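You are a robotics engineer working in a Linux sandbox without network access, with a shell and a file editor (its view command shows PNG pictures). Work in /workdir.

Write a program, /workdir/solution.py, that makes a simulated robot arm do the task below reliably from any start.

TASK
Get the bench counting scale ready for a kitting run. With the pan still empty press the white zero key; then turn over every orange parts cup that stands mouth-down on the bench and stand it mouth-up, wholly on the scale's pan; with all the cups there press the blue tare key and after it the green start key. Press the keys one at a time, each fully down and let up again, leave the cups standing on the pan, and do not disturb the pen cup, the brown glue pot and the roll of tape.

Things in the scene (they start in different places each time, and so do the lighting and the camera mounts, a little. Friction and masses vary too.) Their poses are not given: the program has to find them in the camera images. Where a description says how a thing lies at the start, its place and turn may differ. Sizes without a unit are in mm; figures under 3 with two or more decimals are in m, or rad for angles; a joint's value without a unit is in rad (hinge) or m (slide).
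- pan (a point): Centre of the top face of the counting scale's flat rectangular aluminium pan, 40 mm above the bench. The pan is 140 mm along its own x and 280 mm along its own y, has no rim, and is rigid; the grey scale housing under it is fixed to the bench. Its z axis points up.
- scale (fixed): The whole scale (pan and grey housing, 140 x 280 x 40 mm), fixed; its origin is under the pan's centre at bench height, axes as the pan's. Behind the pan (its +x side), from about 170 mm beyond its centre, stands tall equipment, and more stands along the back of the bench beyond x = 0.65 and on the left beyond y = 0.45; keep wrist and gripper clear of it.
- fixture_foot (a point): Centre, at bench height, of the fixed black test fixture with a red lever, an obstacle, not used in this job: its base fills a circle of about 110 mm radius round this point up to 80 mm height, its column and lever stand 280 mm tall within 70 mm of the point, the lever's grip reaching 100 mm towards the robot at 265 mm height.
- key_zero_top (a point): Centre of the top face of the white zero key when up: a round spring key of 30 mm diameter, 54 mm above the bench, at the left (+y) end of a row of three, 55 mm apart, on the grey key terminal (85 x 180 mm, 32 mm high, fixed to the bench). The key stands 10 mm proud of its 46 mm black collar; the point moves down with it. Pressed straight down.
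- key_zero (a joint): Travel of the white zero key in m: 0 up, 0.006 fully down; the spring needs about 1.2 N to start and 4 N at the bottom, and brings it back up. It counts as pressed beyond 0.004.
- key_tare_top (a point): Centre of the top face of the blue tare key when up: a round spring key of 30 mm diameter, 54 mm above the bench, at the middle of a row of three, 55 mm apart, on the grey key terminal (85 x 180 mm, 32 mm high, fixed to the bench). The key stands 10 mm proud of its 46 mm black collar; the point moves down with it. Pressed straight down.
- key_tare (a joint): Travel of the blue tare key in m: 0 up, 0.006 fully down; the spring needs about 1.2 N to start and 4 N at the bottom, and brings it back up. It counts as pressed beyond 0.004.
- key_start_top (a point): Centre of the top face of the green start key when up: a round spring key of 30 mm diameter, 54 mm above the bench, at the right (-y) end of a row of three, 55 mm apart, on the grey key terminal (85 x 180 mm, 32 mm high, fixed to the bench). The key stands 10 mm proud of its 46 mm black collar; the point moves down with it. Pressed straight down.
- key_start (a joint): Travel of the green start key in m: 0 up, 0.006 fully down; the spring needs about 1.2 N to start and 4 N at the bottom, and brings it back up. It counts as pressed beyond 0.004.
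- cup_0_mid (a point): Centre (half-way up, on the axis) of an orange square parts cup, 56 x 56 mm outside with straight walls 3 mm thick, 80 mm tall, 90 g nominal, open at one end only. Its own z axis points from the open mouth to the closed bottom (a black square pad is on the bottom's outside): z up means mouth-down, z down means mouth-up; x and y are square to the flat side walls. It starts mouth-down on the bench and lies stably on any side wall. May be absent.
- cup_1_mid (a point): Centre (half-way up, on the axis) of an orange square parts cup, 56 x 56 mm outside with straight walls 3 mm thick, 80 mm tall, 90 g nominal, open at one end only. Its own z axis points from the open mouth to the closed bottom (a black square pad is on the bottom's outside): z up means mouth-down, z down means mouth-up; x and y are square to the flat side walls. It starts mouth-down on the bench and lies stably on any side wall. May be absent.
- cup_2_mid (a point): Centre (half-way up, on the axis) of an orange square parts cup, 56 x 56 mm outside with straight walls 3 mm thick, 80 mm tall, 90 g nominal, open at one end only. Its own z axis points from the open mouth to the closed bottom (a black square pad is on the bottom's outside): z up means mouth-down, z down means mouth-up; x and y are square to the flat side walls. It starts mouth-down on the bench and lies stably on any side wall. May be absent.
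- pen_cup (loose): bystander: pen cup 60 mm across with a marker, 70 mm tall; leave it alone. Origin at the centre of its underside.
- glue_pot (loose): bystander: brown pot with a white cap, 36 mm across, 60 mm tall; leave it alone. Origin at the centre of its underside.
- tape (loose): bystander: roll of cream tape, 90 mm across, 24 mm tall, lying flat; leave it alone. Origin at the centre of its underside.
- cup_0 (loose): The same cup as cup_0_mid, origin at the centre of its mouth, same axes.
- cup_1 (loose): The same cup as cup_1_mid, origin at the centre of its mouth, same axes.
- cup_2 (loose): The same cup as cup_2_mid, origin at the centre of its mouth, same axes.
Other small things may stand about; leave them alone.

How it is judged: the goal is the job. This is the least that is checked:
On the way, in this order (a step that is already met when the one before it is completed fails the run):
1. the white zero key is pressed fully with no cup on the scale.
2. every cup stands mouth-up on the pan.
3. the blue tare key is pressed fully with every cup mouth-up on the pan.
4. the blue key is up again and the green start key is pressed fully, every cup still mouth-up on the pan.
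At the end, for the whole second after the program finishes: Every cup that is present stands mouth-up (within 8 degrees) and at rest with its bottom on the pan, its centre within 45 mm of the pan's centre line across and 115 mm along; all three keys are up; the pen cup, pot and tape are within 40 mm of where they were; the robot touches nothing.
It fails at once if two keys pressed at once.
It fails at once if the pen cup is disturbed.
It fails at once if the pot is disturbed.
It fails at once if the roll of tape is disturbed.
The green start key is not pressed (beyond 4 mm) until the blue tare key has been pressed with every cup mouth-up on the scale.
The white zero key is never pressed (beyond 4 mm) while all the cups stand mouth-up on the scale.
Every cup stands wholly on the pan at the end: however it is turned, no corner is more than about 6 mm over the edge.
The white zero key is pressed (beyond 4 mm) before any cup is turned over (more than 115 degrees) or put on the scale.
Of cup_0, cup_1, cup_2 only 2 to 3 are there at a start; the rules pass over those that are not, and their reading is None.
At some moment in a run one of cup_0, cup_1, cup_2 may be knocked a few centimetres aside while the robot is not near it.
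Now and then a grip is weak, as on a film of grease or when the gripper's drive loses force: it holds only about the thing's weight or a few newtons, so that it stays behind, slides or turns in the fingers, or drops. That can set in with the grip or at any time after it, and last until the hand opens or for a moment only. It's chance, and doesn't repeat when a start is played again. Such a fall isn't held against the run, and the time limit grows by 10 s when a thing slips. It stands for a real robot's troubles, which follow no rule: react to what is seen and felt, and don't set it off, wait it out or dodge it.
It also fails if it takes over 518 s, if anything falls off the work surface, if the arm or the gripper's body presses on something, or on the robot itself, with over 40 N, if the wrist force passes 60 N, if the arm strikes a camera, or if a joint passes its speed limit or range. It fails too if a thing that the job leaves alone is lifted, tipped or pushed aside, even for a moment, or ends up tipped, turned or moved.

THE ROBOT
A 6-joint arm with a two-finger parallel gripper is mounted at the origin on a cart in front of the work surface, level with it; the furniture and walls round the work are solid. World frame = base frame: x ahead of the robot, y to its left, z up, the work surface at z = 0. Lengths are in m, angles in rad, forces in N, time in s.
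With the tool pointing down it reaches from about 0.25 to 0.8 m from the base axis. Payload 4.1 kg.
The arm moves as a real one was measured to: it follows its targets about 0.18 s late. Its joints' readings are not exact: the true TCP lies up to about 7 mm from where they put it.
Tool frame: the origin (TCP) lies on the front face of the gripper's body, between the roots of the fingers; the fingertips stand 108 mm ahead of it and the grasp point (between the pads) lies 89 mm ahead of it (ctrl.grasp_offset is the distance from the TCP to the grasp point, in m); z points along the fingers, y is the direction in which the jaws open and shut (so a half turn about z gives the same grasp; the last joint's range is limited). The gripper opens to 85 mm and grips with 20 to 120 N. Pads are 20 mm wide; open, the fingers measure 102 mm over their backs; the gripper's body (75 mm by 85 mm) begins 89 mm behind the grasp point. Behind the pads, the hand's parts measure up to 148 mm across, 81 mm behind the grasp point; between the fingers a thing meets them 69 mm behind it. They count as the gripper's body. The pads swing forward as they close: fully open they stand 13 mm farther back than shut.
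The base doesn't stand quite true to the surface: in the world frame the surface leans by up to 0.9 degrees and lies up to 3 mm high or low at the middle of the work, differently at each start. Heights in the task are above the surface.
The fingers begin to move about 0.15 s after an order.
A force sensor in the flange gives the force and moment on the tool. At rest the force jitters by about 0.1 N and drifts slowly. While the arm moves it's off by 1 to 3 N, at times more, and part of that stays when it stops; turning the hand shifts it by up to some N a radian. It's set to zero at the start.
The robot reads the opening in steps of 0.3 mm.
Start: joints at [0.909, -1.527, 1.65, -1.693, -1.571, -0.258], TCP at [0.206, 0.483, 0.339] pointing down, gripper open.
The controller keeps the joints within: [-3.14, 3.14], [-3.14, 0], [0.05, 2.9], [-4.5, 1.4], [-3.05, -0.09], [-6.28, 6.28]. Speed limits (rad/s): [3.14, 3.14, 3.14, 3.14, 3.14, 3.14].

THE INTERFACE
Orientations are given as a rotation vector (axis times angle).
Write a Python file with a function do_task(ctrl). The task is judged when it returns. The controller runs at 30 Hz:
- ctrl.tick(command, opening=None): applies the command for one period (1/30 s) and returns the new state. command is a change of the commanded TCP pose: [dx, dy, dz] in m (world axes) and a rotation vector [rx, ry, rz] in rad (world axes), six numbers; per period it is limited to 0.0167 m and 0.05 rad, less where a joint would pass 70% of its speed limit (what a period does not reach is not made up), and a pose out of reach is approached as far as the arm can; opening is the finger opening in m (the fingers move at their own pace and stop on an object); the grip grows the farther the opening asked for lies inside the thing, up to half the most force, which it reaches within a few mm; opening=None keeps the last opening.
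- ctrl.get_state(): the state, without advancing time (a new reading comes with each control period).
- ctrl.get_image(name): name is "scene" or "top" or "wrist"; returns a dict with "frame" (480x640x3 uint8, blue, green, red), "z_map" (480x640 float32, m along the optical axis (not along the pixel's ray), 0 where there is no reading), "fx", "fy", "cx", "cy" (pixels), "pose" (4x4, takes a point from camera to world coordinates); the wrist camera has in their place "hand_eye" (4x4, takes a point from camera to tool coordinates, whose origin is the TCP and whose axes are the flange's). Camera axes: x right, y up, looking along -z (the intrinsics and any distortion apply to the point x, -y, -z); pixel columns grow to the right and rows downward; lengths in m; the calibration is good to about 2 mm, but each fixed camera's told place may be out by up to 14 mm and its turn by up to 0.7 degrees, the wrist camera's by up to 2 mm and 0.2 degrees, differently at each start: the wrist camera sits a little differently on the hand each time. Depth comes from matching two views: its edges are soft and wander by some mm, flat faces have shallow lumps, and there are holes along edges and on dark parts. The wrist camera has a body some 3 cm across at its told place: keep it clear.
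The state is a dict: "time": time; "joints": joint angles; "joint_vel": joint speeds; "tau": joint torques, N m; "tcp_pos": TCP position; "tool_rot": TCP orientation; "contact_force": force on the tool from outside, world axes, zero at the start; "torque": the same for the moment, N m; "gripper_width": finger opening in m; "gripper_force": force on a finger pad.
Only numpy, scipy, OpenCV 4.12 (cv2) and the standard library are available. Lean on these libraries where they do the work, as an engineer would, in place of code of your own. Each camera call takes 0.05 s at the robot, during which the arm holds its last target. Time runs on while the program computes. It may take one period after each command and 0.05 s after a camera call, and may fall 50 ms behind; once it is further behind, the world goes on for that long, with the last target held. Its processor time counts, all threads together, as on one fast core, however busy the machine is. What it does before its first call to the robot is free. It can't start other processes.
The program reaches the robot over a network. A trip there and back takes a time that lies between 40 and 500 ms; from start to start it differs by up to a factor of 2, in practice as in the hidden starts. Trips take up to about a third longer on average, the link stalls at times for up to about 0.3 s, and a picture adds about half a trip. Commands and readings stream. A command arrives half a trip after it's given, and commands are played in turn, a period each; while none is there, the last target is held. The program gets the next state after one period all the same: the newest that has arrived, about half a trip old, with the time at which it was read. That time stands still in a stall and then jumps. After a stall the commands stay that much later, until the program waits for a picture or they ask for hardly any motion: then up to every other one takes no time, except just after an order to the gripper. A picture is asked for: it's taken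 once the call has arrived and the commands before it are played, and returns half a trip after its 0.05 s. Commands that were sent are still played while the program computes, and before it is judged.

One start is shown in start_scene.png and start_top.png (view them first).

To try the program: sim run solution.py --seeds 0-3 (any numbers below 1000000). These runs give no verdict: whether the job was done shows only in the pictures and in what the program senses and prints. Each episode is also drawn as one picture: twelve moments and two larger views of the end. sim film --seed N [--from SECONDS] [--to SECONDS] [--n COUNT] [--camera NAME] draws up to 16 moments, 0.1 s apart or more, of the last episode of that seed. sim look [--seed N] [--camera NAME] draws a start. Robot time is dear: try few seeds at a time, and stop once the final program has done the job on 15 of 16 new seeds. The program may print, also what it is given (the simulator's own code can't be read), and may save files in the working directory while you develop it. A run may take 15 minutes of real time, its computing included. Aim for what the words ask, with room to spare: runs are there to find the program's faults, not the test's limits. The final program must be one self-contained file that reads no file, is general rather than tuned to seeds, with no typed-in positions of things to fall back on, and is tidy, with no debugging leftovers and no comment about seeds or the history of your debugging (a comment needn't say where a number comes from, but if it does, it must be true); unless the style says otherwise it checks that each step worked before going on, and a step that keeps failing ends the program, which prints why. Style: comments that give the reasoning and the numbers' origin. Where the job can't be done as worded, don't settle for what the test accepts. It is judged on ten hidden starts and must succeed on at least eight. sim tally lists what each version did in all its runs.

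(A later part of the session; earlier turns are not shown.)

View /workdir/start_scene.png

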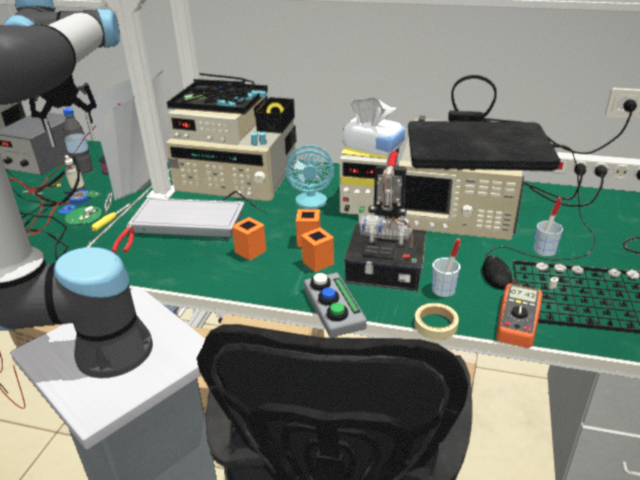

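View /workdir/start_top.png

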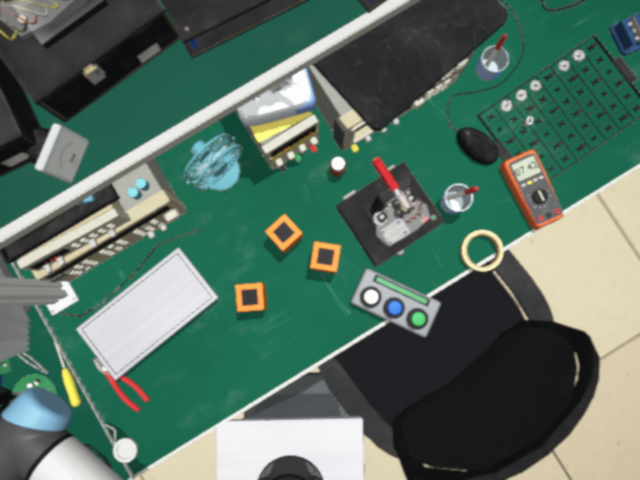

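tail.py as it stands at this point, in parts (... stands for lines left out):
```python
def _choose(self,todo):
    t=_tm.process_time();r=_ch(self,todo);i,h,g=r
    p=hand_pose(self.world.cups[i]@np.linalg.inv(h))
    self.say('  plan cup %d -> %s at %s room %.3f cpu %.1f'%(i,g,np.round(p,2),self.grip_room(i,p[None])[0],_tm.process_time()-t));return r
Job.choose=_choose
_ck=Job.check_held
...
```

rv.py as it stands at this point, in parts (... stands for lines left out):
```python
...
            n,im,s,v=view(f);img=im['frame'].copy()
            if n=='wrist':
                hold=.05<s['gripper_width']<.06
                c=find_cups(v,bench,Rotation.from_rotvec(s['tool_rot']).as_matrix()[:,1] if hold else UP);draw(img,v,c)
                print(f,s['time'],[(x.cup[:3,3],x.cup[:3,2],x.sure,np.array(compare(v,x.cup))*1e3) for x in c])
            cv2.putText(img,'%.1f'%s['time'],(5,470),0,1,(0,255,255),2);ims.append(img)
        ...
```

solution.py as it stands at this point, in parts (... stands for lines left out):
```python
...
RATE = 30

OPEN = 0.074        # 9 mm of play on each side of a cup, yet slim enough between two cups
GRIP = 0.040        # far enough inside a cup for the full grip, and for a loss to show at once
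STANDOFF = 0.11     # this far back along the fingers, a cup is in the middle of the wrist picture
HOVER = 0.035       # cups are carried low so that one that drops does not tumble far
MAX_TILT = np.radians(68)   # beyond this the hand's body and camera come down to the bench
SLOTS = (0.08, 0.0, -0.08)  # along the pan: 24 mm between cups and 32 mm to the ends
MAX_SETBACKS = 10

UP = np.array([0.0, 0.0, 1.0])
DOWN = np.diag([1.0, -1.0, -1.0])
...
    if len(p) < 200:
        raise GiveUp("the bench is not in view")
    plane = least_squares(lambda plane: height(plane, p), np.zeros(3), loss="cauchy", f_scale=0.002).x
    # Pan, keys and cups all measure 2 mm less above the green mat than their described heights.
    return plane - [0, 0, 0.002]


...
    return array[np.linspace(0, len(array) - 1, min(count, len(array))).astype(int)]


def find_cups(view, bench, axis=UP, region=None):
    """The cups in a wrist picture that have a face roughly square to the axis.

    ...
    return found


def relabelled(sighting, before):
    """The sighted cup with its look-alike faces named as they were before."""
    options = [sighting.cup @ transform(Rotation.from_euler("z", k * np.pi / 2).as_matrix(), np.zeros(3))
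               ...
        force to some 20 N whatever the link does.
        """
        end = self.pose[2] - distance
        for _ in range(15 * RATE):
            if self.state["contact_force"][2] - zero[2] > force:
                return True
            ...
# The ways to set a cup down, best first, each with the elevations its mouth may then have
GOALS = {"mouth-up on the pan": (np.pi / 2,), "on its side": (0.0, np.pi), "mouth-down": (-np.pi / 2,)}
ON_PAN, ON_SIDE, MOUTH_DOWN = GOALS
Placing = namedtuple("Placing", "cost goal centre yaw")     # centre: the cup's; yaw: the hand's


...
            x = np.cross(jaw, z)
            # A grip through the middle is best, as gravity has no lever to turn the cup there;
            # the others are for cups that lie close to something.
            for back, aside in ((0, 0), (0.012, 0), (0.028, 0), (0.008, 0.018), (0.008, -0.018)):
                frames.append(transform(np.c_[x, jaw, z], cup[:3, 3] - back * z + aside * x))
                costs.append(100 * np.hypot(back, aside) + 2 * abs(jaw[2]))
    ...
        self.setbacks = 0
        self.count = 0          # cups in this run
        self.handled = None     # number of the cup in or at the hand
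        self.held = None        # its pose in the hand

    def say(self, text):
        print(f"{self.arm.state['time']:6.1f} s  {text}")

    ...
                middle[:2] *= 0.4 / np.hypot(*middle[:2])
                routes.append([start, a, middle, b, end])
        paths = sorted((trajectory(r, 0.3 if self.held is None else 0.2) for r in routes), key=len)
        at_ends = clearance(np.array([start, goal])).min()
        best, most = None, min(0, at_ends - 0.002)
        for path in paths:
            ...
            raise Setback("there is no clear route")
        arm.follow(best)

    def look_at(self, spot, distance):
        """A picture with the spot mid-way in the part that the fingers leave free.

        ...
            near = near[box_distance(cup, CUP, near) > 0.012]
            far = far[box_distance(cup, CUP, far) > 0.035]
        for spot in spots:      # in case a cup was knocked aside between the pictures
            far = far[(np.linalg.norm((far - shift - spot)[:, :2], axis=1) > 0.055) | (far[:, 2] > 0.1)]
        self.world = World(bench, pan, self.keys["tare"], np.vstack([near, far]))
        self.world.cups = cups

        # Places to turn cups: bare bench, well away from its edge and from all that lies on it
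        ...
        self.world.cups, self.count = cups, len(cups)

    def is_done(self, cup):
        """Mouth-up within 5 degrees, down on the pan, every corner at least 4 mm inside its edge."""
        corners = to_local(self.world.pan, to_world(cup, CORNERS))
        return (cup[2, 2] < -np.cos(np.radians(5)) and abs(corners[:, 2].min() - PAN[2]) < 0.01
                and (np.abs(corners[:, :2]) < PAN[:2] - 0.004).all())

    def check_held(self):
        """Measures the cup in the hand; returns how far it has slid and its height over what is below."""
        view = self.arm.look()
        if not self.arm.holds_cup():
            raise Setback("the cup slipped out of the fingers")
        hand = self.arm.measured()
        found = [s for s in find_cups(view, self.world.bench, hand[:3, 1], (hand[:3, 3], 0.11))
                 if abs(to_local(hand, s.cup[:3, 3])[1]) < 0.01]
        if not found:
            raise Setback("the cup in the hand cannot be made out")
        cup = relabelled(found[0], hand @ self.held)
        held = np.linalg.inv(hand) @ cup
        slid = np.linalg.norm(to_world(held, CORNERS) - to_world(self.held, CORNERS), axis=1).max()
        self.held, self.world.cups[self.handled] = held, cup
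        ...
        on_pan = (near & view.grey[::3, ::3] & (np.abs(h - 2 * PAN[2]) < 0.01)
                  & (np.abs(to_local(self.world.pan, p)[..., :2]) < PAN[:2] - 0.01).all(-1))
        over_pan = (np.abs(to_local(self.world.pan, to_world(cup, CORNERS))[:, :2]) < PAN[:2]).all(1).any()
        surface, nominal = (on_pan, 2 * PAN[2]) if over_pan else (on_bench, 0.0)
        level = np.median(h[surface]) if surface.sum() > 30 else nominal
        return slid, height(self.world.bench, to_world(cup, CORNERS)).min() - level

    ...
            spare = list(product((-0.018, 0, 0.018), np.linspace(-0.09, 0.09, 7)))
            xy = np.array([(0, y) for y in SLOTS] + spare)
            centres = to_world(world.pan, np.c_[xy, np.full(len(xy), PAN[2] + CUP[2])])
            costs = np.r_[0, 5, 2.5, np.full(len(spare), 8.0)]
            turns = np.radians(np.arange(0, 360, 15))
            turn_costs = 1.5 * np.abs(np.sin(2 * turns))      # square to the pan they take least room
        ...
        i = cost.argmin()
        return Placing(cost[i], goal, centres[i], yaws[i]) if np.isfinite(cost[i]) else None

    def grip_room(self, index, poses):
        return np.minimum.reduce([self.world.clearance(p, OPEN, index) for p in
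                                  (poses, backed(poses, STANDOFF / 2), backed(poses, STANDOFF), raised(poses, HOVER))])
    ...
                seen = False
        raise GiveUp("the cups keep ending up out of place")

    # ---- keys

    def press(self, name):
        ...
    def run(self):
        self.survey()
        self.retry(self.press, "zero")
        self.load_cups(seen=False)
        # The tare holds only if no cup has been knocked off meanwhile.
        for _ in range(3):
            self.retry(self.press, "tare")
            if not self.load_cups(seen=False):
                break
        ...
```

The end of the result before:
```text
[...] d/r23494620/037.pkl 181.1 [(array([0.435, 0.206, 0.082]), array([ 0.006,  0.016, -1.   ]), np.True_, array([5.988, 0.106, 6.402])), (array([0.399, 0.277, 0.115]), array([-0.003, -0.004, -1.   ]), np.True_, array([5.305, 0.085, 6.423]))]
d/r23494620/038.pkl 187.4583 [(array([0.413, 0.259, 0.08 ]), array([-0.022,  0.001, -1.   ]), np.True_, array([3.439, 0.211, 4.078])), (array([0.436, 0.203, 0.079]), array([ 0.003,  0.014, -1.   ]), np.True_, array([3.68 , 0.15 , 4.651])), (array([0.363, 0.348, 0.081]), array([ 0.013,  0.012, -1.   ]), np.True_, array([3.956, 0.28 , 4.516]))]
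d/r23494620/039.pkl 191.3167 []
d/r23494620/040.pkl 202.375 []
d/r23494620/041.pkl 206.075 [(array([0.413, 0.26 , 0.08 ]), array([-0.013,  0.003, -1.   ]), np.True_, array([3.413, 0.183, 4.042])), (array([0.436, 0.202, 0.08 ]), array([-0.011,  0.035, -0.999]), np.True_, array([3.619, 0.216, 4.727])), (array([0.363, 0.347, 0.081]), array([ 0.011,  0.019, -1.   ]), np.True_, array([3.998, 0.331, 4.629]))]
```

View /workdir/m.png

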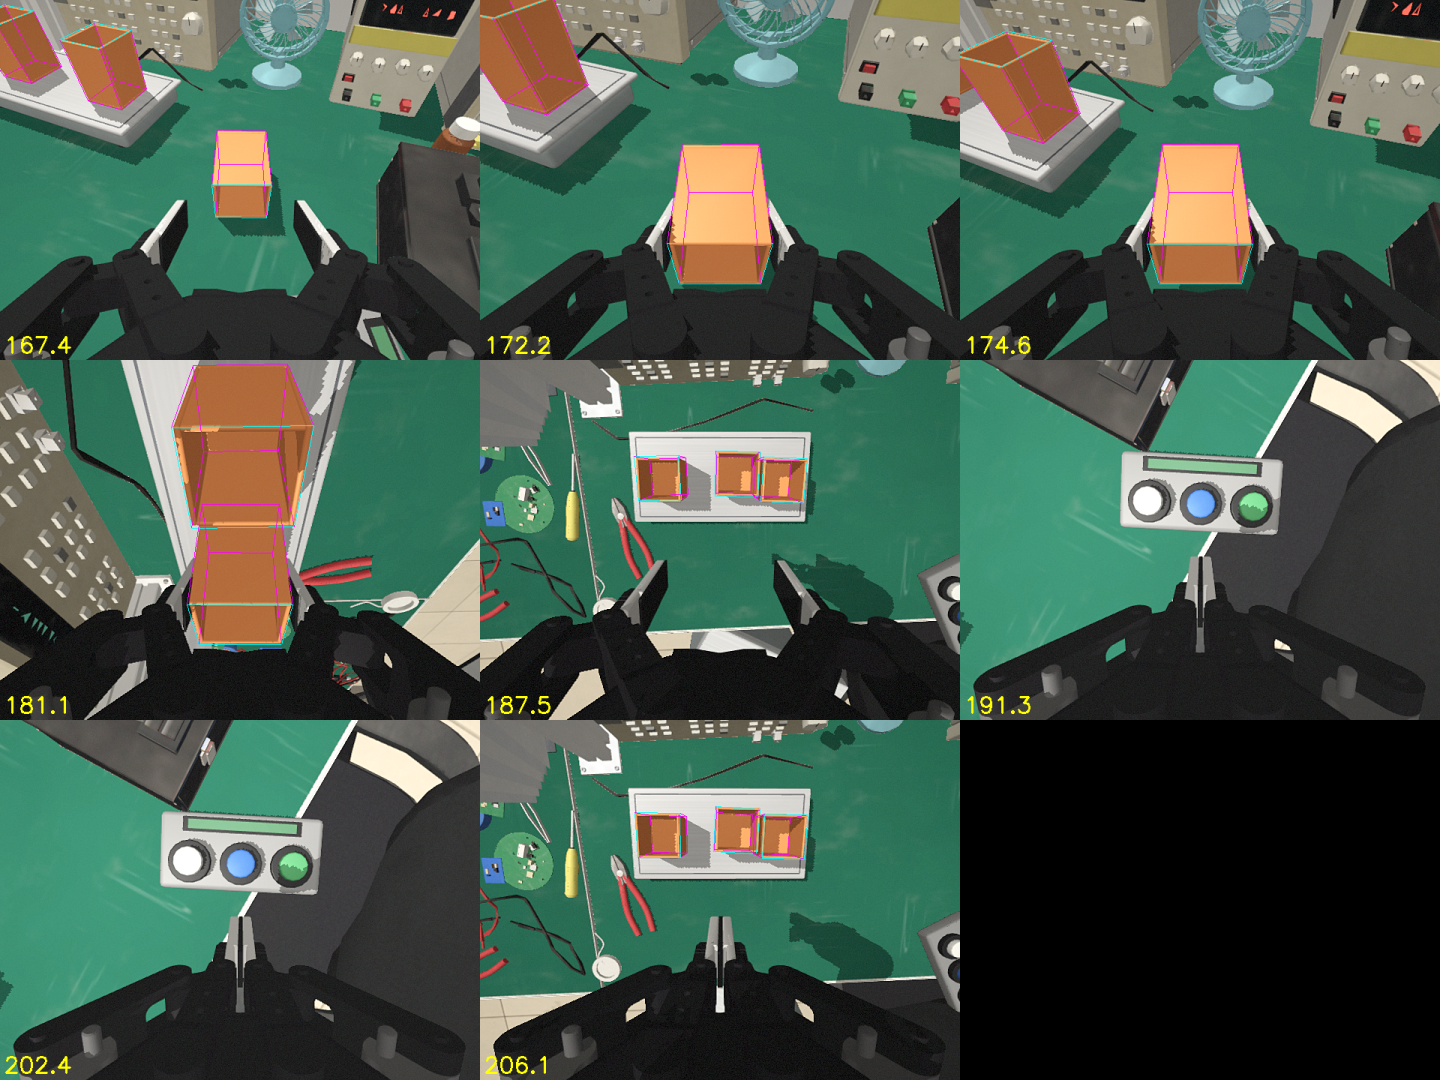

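```bash
cd /workdir; cat > ed.py <<'E'
s=open('solution.py').read()
def rep(a,b):
    global s
    assert s.count(a)==1,(a,s.count(a)); s=s.replace(a,b)
def between(a,b,new):
    global s
    assert s.count(a)==1,(a,s.count(a)); i=s.index(a);j=s.index(b,i);s=s[:i]+new+s[j:]
def save(): open('solution.py','w').write(s)
E
python3 - <<'E'
exec(open('ed.py').read())
rep('''GRIP = 0.040 ''','''NARROW = 0.066      # for a cup that is hemmed in: 5 mm of play, still more than the camera's error
GRIP = 0.040 ''')
rep('''MAX_SETBACKS = 10
''','''MAT = 0.002         # pan, keys and cups all measure this much less above the green mat than described
MAX_SETBACKS = 10
''')
rep('''    # Pan, keys and cups all measure 2 mm less above the green mat than their described heights.
    return plane - [0, 0, 0.002]''','''    return plane - [0, 0, MAT]''')
rep("else (on_bench, 0.0)\n        level = np.median(h[surface]) if surface.sum() > 30 else nominal",
    "else (on_bench, 0.0)\n        level = np.median(h[surface]) - (0 if over_pan else MAT) if surface.sum() > 30 else nominal")
between("def find_cups(","def relabelled(",'''def main_normal(points):
    """Normal of the plane that most of the points lie in."""
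    a, b, c = np.random.default_rng(0).choice(points, (3, 150))
    normals = np.cross(b - a, c - a)
    normals /= np.linalg.norm(normals, axis=1, keepdims=True) + 1e-12
    inliers = (np.abs(((points[:, None] - a) * normals).sum(-1)) < 0.002) & normals.any(1)
    plane = points[inliers[:, inliers.sum(0).argmax()]]
    return np.linalg.eigh(np.cov(plane.T))[1][:, 0]


def fit_cup(view, bench, points, edge, owner):
    """The cup that best explains a clump of orange points, or None if it is no cup.

    edge holds the pixels of the clump's colour edge, and owner the point that each belongs to.
    """
    def possible(cup):
        return height(bench, lowest(cup)) > -0.012

    sample = thinned(points, 400)
    parts = [sample]
    if np.linalg.norm(sample - sample.mean(0), axis=1).max() > 0.065:       # cups that touch
        for k in (2, 3):
            part_of = kmeans2(sample, k, minit="++", seed=0)[1]
            parts += [sample[part_of == i] for i in range(k) if (part_of == i).sum() > 20]
    best, best_score = None, 0
    # A cup mostly rests on a face; one that leans or is in the hand shows its own axes.
    for resting in (True, False):
        guesses = [g for part in parts for g in cup_guesses(part, UP if resting else main_normal(part))
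                   if possible(g)]
        rough = np.array([score(view, g, 0.014) for g in guesses])          # guesses are some mm off
        for i in np.argsort(-rough)[:min(4, (rough > 0).sum())]:
            cup = guesses[i]
            for reach in (0.012, 0.004):
                own = box_distance(cup, CUP, points) < reach
                if own.any():
                    cup = refine_cup(view, cup, thinned(points[own], 250), thinned(edge[own[owner]], 150))
            cup = max(cup, cup @ END_FOR_END, key=lambda c: score(view, c))
            agree, disagree, whole = compare(view, cup)
            if (agree > 0.4 * whole and disagree < 0.2 * agree and possible(cup)
                    and agree - disagree > best_score):
                best, best_score = cup, agree - disagree
                if agree > 0.7 * whole and disagree < 0.08 * agree:
                    break
        else:
            continue
        break
    if best is None:
        return None
    return Sighting(best, best_score, best_score - score(view, best @ END_FOR_END) > 1.5e-4)


def find_cups(view, bench):
    """The cups in a wrist picture, in whatever pose."""
    core = morph(view.orange, cv2.MORPH_ERODE, 5) & view.solid
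    rows, cols = np.nonzero(core[::2, ::2])
    points, pixels = view.points[2 * rows, 2 * cols], 2 * np.c_[cols, rows]
    if len(points) < 50:
        return []
    edge = np.argwhere(view.orange & ~morph(view.orange, cv2.MORPH_ERODE, 3))[:, ::-1]
    gap, owner = cKDTree(pixels).query(edge)
    edge, owner = edge[gap < 10], owner[gap < 10]
    left = (height(bench, points) < 0.35) & (np.hypot(points[:, 0], points[:, 1]) < 0.8)
    found = []
    while left.sum() >= 50:
        # The largest clump of orange that is not explained yet, joined up in 5 mm cells
        cells, cell_of = np.unique(np.rint(points[left] / 0.005), axis=0, return_inverse=True)
        tree = cKDTree(cells)
        labels = connected_components(tree.sparse_distance_matrix(tree, 2.1))[1]
        largest = labels == np.bincount(labels).argmax()
        if largest.sum() < 40:                      # 1000 mm2, a third of a cup's end
            break
        clump = np.zeros(len(points), bool)
        clump[left] = largest[cell_of.ravel()]
        mine = clump[owner]
        new = fit_cup(view, bench, points[clump], edge[mine], (np.cumsum(clump) - 1)[owner[mine]])
        if new and all(np.linalg.norm(s.cup[:3, 3] - new.cup[:3, 3]) > 0.045 for s in found):
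            found.append(new)
            left &= box_distance(new.cup, CUP, points) > 0.005
        else:
            left &= ~clump
    return found


''')
between("        at_ends = clearance(np.array([start, goal])).min()","    def look_at",'''        at_start, at_goal = clearance(np.array([start, goal])) - 0.002
        fallback, most = None, -np.inf
        for path in paths:
            room = clearance(path[::2])
            # The ends may be tight, but the room must grow with the way from them, up to 15 mm.
            way = np.r_[0, np.cumsum(np.linalg.norm(np.diff(path[::2, :3], axis=0), axis=1))]
            ramp = np.minimum(at_start + 0.1 * way, at_goal + 0.1 * (way[-1] - way))
            spare = (room - np.minimum(ramp, 0.015)).min()
            if spare > 0:
                return arm.follow(path)
            if spare > most and (room > np.minimum(ramp, 0)).all():
                fallback, most = path, spare
        if fallback is None:
            raise Setback("there is no clear route")
        return arm.follow(fallback)

''')
rep("every corner at least 4 mm","every corner at least 6 mm");rep("PAN[:2] - 0.004).all())","PAN[:2] - 0.006).all())")
rep('''    def check_held(self):''','''    def update_cups(self, sightings):
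        """Moves the known cups to the nearest sightings; returns the numbers of those seen."""
        cups, seen, used = self.world.cups, set(), set()
        pairs = sorted((np.linalg.norm(s.cup[:3, 3] - cup[:3, 3]), i, k)
                       for i, cup in enumerate(cups) if i != self.handled for k, s in enumerate(sightings))
        for distance, i, k in pairs:
            if distance < 0.08 and i not in seen and k not in used:
                cups[i] = relabelled(sightings[k], cups[i])
                seen.add(i)
                used.add(k)
        return seen

    def check_held(self):''')
between("        found = [s for s in find_cups(view, self.world.bench, hand","        held = np.linalg.inv(hand) @ cup",'''        sightings = sorted(find_cups(view, self.world.bench),
                           key=lambda s: np.linalg.norm(s.cup[:3, 3] - hand[:3, 3]))
        # To be the one that is held, a cup must reach the pads, which end 15 mm past the grasp point.
        if not sightings or box_distance(sightings[0].cup, CUP, hand[:3, 3]) > 0.02:
            raise Setback("the cup in the hand cannot be made out")
        self.update_cups(sightings[1:])
        cup = relabelled(sightings[0], hand @ self.held)
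''')
rep("np.r_[0, 5, 2.5, np.full(len(spare), 8.0)]","np.r_[0, 2.5, 5, np.full(len(spare), 8.0)]")
rep("(0.028, 0), (0.008, 0.018), (0.008, -0.018))","(0.026, 0), (0.034, 0), (0.008, 0.018), (0.008, -0.018))")
between("    def grip_room(","    # ---- keys",'''    def grip_room(self, index, poses, opening):
        way = (poses, backed(poses, STANDOFF / 4), backed(poses, STANDOFF / 2), backed(poses, STANDOFF),
               raised(poses, HOVER))
        return np.minimum.reduce([self.world.clearance(p, opening, index) for p in way])

    def choose(self, todo):
        """The cup, grip and goal that bring the job on most safely."""
        for opening in (OPEN, NARROW):
            options = []
            for index in todo:
                cup = self.world.cups[index]
                frames, costs = grasps(cup)
                poses = hand_pose(frames)
                costs += (tightness(self.grip_room(index, poses, opening)) + travel_cost(self.arm.pose, poses)
                          + tilt_cost(np.arccos(np.clip(-frames[:, 2, 2], -1, 1))))
                options += [(cost, index, pose, np.linalg.inv(frame) @ cup)
                            for cost, pose, frame in zip(costs, poses, frames) if np.isfinite(cost)]
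            for goal in GOALS:
                ranked = sorted((o[0] + tilt_cost(landing_pitch(o[3], goal)), i) for i, o in enumerate(options))
                plans = []
                for rank, i in ranked[:25]:
                    if not np.isfinite(rank) or len(plans) == 4:
                        break
                    cost, index, pose, held = options[i]
                    placing = self.best_placing(index, held, goal, pose)
                    if placing:
                        plans.append(Plan(cost + placing.cost, index, held, opening, goal))
                if plans:
                    return min(plans, key=lambda plan: plan.cost)
        raise Setback("no cup can be gripped with room to spare")

    # ---- handling cups

    def pick(self, plan):
        """Grips and lifts the cup; False if the close look shows that the grip must be chosen anew."""
        arm, index = self.arm, plan.index

        def grip_pose():
            return hand_pose(self.world.cups[index] @ np.linalg.inv(plan.held))

        planned = grip_pose()
        self.play = plan.opening
        arm.set_opening(plan.opening, wait=False)
        self.go(backed(planned, STANDOFF))
        arm.set_opening(plan.opening)
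        if index not in self.update_cups(find_cups(arm.look(), self.world.bench)):
            raise Setback("the cup is not where it was")
        pose = nearest_turn(grip_pose(), planned)
        change = np.abs(pose - planned)
        if (change[:3].max() > 0.02 or change[3:].max() > 0.2
                or self.grip_room(index, pose[None], plan.opening)[0] < -0.002):
            return False
        self.handled = index
        arm.move(backed(pose, STANDOFF - 0.015), pose, speed=0.08)
        arm.settle()
        arm.set_opening(GRIP)
        if not arm.holds_cup() or arm.state["gripper_width"] > 2 * CUP[0] + 0.004:
            raise Setback("the fingers did not close on the cup's walls")
        self.held = plan.held
        self.check_held()       # closing has centred the cup
        arm.move(raised(arm.pose, HOVER), speed=0.1)
        slid, gap = self.check_held()
        if slid > 0.006:        # a weak grip: better to put the cup back and grip afresh than to carry it
            self.lower(min(gap, HOVER))
            self.let_go()
            raise Setback(f"the cup slid {1000 * slid:.0f} mm as it was lifted")
        return True

    def place(self, goals):
        """Carries the cup to the first goal that is open, and sets it down as it really lies in the hand."""
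        self.play = OPEN
        for _ in range(4):
            placings = (self.best_placing(self.handled, self.held, goal, self.arm.pose) for goal in goals)
            placing = next(filter(None, placings), None)
            if placing is None:
                break
            self.go(raised(landing_pose(self.held, placing), HOVER))
            slid, gap = self.check_held()
            pose = landing_pose(self.held, placing)
            in_line = np.linalg.norm((pose - self.arm.pose)[:2]) < 0.005 and abs(pose[4] - self.arm.pose[4]) < 0.06
            room = self.world.clearance(pose[None], OPEN, self.handled, self.held, landing=True)[0]
            if in_line and room > -0.003:
                self.lower(gap)
                self.let_go()
                self.say(f"set a cup down {placing.goal}")
                return placing.goal
            self.say("the place is no longer clear" if in_line else f"the cup slid {1000 * slid:.0f} mm on the way")
        raise Setback("there is no way to set the cup down properly")

    def lower(self, gap):
        """Lowers the cup by this gap, the last part by feel after one more look."""
        arm = self.arm
        if gap > 0.016:
            arm.move(raised(arm.pose, 0.012 - gap), speed=0.05)
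            _, gap = self.check_held()
        zero = arm.force()
        if gap > 0.002:
            arm.move(raised(arm.pose, 0.002 - gap), speed=0.02)
            arm.settle()
        if not arm.creep_down(0.005, zero, 2.5):
            self.say("no touch felt on setting down; the next look will tell")

    def let_go(self):
        """Opens and draws back, along the fingers if there is room for that, or else upwards."""
        arm = self.arm
        if self.held is not None:
            self.world.cups[self.handled] = arm.measured() @ self.held
        arm.set_opening(self.play)
        exits = np.array([backed(arm.pose, 0.075), raised(arm.pose, 0.075)])
        room = self.world.clearance(exits, self.play, self.handled)
        self.handled = self.held = None
        arm.move(exits[0 if room[0] > min(0, room[1]) else 1], speed=0.12, guarded=False)

    def recover(self):
        """Frees the hand after a setback; a cup still in it is first set down."""
        arm = self.arm
        if self.held is not None and arm.holds_cup():
            try:
                self.check_held()
                self.place(list(GOALS))
            except Setback as setback:
                self.note(setback)
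        if self.held is not None and arm.holds_cup():       # the last resort: straight down, by feel
            arm.settle()
            points = to_world(arm.measured() @ self.held, World.CUP_POINTS)
            gap = np.min(self.world.gaps(points, self.handled))
            if gap > 0.03:
                arm.move(raised(arm.pose, 0.03 - gap), speed=0.03)
                arm.settle()
            arm.creep_down(0.035, arm.force(), 4.0)
        if self.handled is not None:
            self.let_go()

    def load_cups(self):
        """Works until a look at all the cups shows them in place; tells whether any had to be moved."""
        moved, look, replans = False, True, 0
        for _ in range(40):
            try:
                if look or all(map(self.is_done, self.world.cups)):
                    self.review()
                todo = [i for i, cup in enumerate(self.world.cups) if not self.is_done(cup)]
                if not todo:
                    return moved
                moved, look = True, False
                plan = self.choose(todo)
                if self.pick(plan):
                    # A cup laid on the bench is checked by the look before its next grip.
                    look = self.place([plan.goal] + [g for g in GOALS if g != plan.goal]) == ON_PAN
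                    continue
                self.say("the cup lies otherwise than thought")
                replans += 1
                if replans % 3 == 0:
                    raise Setback("the cups' poses keep changing from look to look")
            except Setback as setback:
                self.note(setback)
                self.recover()
                look = True
        raise GiveUp("the cups keep ending up out of place")

''')
s=s.replace("self.load_cups(seen=False)","self.load_cups()")
rep('''Placing = namedtuple(''','''Plan = namedtuple("Plan", "cost index held opening goal")   # held: the cup's pose in the hand
Placing = namedtuple(''')
rep('''        self.held = None        # its pose in the hand
''','''        self.held = None        # its pose in the hand
        self.play = OPEN        # the opening that there is room for round it
''')
rep("for _ in range(15 * RATE):","for _ in range(int(distance / 0.0004 * RATE)):      # on the slowest link it makes about 0.8 mm/s")
rep('''            far = far[(np.linalg.norm((far - shift - spot)[:, :2], axis=1) > 0.055) | (far[:, 2] > 0.1)]
''','''            far = far[(np.linalg.norm((far - shift - spot)[:, :2], axis=1) > 0.055) | (far[:, 2] > 0.1)]
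            near = near[np.linalg.norm((near - shift - spot)[:, :2], axis=1) > 0.035]
''')
save()
t=open('tail.py').read().replace("i,h,g=r","_,i,h,o,g=r").replace("p[None])[0]","p[None],o)[0]");open('tail.py','w').write(t)
t=open('rv.py').read().replace(",Rotation.from_rotvec(s['tool_rot']).as_matrix()[:,1] if hold else UP","");open('rv.py','w').write(t)
E
cat > t4.py <<'E'
from rv import *
import time
for d in sys.argv[1:]:
  bench=pickle.load(open(d+'/world.pk','rb'))[0]['bench']
  for f in sorted(glob.glob(d+'/*.pkl')):
    n,im,s,v=view(f)
    if n!='wrist':continue
    t=time.time();c=find_cups(v,bench)
    print('%.1f cpu %.2f w%.0f'%(s['time'],time.time()-t,s['gripper_width']*1e3),' '.join('%s z%.2f %s %.2f/%.2f|'%((x.cup[:3,3]*1e3).astype(int),x.cup[2,2],'' if x.sure else '?',compare(v,x.cup)[0]/compare(v,x.cup)[2],compare(v,x.cup)[1]/compare(v,x.cup)[0]) for x in c))
E
OMP_NUM_THREADS=1 python3 t4.py d/r23494620
cat > wv.py <<'E'
from rv import *
w,pl,room,keys=pickle.load(open(sys.argv[1]+'/world.pk','rb'))
S=w['distance']<0;z=np.arange(S.shape[2])*.006
H=(S*(z<.45)*z).max(2);C=np.where(S[...,z>.45].any(2),1,0)
im=cv2.applyColorMap((np.sqrt(H/.45)*255).astype(np.uint8),cv2.COLORMAP_TURBO);im[C>0]=im[C>0]//2+60
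im=cv2.resize(im[::-1,::-1],None,fx=6,fy=6,interpolation=0)
def px(p):return int((0.647-p[1])*1000),int((.849-p[0])*1000)
for p in pl:cv2.circle(im,px(p),2,(255,255,255),-1)
for c in w['cups']:
    for p in to_world(c,CORNERS):cv2.circle(im,px(p),3,(0,128,255),-1)
for p in to_world(w['pan'],CORNERS/CUP*PAN):cv2.circle(im,px(p),4,(255,0,255),-1)
for p in keys.values():cv2.circle(im,px(p),15,(255,255,255),1)
cv2.imwrite('m.png',im)
E
python3 wv.py d/r23494620
```

View /workdir/m.png

```text
3.2 cpu 0.38 w86 [440 -37  35] z1.00  0.90/0.03| [454  64  36] z1.00  0.95/0.03|
6.4 cpu 0.27 w86 [456  68  37] z1.00  0.88/0.06| [442 -34  36] z1.00  0.90/0.04| [564 -51  35] z1.00  0.94/0.02|
9.6 cpu 0.31 w86 [445 -33  38] z1.00  0.50/0.05|
13.2 cpu 0.51 w0 [457  68  37] z1.00  0.70/0.03| [565 -50  35] z1.00  0.94/0.03| [443 -33  36] z1.00  0.96/0.02|
24.0 cpu 0.30 w0 [457  68  37] z1.00  0.71/0.02| [566 -50  35] z1.00  0.95/0.03| [444 -33  35] z1.00  0.94/0.02|
27.2 cpu 0.25 w0 [456  67  37] z1.00  0.90/0.02| [564 -51  35] z1.00  0.92/0.03| [442 -34  35] z1.00  0.88/0.07|
31.5 cpu 0.17 w74 [567 -50  37] z1.00  0.95/0.03| [459  68  40] z1.00  0.86/0.02| [445 -33  38] z1.00  0.95/0.01|
36.3 cpu 0.18 w55 [566 -50  37] z1.00  0.94/0.02| [458  67  39] z1.00  0.90/0.02| [445 -33  37] z1.00  0.97/0.02|
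38.8 cpu 0.15 w55 [566 -50  37] z1.00  0.95/0.03| [445 -33  72] z1.00  0.95/0.01| [458  68  39] z1.00  0.73/0.01|
43.5 cpu 0.66 w55 [455  62  38] z1.00  0.64/0.02| [303  62  61] z-0.00  0.93/0.00|
45.9 cpu 0.36 w55 [455  62  38] z1.00 ? 0.50/0.01| [303  62  41] z0.00  0.96/0.00|
57.6 cpu 0.37 w74 [459  68  38] z1.00  0.95/0.02| [306  68  27] z0.02  0.97/0.00|
62.3 cpu 0.38 w55 [306  68  26] z0.02  0.96/0.01|
64.8 cpu 0.28 w55 [458  67  38] z1.00  0.46/0.00| [306  68  61] z0.02  0.97/0.01|
70.4 cpu 0.06 w55 [361 347 114] z-1.00  0.96/0.01|
72.8 cpu 0.08 w55 [361 347  93] z-1.00  0.97/0.01|
83.9 cpu 0.42 w74 [361 349  82] z-1.00  0.89/0.04| [455  65  36] z1.00  0.91/0.03| [534 -16  35] z1.00  0.91/0.03|
88.1 cpu 0.27 w74 [455  63  37] z1.00  0.96/0.00| [535 -19  36] z1.00  0.67/0.03|
92.7 cpu 0.06 w55 [456  64  38] z1.00  0.93/0.01|
95.1 cpu 0.06 w55 [456  64  72] z1.00  0.94/0.00|
99.3 cpu 0.52 w55 [368  15  60] z0.00  0.92/0.00| [365 351  57] z1.00 ? 0.55/0.11|
101.7 cpu 0.52 w55 [368  15  42] z0.00  0.92/0.00|
113.5 cpu 0.26 w74 [365  11  25] z-0.01  0.91/0.04| [534 -19  36] z1.00  0.95/0.02|
118.4 cpu 0.39 w55 [366  11  25] z-0.01  0.93/0.04| [533 -20  36] z1.00 ? 0.63/0.04|
120.8 cpu 0.11 w55 [365  11  60] z-0.01  0.96/0.01| [535 -19  36] z1.00  0.87/0.03|
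125.2 cpu 0.11 w55 [435 205 114] z-1.00  0.95/0.01| [363 349  82] z-1.00  0.95/0.00|
127.6 cpu 0.20 w55 [435 206  93] z-1.00  0.93/0.02| [363 349  83] z-1.00  0.95/0.01|
137.0 cpu 0.42 w74 [362 349  82] z-1.00  0.90/0.05| [533 -16  35] z1.00  0.94/0.04| [434 201  79] z-1.00  0.84/0.13|
141.0 cpu 0.40 w74 [534 -16  35] z1.00  0.95/0.01|
145.8 cpu 0.29 w55 [535 -17  36] z1.00  0.97/0.01|
148.3 cpu 0.37 w55 [535 -17  71] z1.00  0.96/0.01|
153.4 cpu 0.05 w55 [480 -10  59] z0.00  0.92/0.05|
155.7 cpu 0.20 w55 [480 -10  42] z0.00  0.93/0.05|
167.4 cpu 0.21 w74 [440 206  83] z-1.00  0.93/0.02| [366 351  86] z-1.00  0.74/0.01| [485  -6  26] z0.02  0.95/0.00|
172.2 cpu 0.15 w54 [438 206  82] z-1.00  0.80/0.02| [485  -7  26] z0.01  0.97/0.01|
174.6 cpu 0.14 w54 [438 207  82] z-1.00  0.94/0.02| [485  -7  61] z0.02  0.97/0.01|
181.1 cpu 0.14 w54 [435 205  81] z-1.00  0.94/0.02| [398 276 114] z-1.00  0.83/0.02|
187.5 cpu 0.31 w74 [413 259  79] z-1.00  0.84/0.06| [435 202  79] z-1.00  0.79/0.04| [363 348  81] z-1.00  0.88/0.07|
191.3 cpu 0.00 w0 
202.4 cpu 0.00 w0 
206.1 cpu 0.57 w0 [413 259  79] z-1.00  0.84/0.05| [435 201  79] z-1.00  0.77/0.06| [362 346  81] z-1.00  0.86/0.08|
210.1 cpu 0.00 w0 
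221.2 cpu 0.00 w0 
225.0 cpu 0.55 w0 [414 259  79] z-1.00  0.85/0.06| [435 201  79] z-1.00  0.79/0.05| [359 345  80] z-1.00  0.86/0.10|
```

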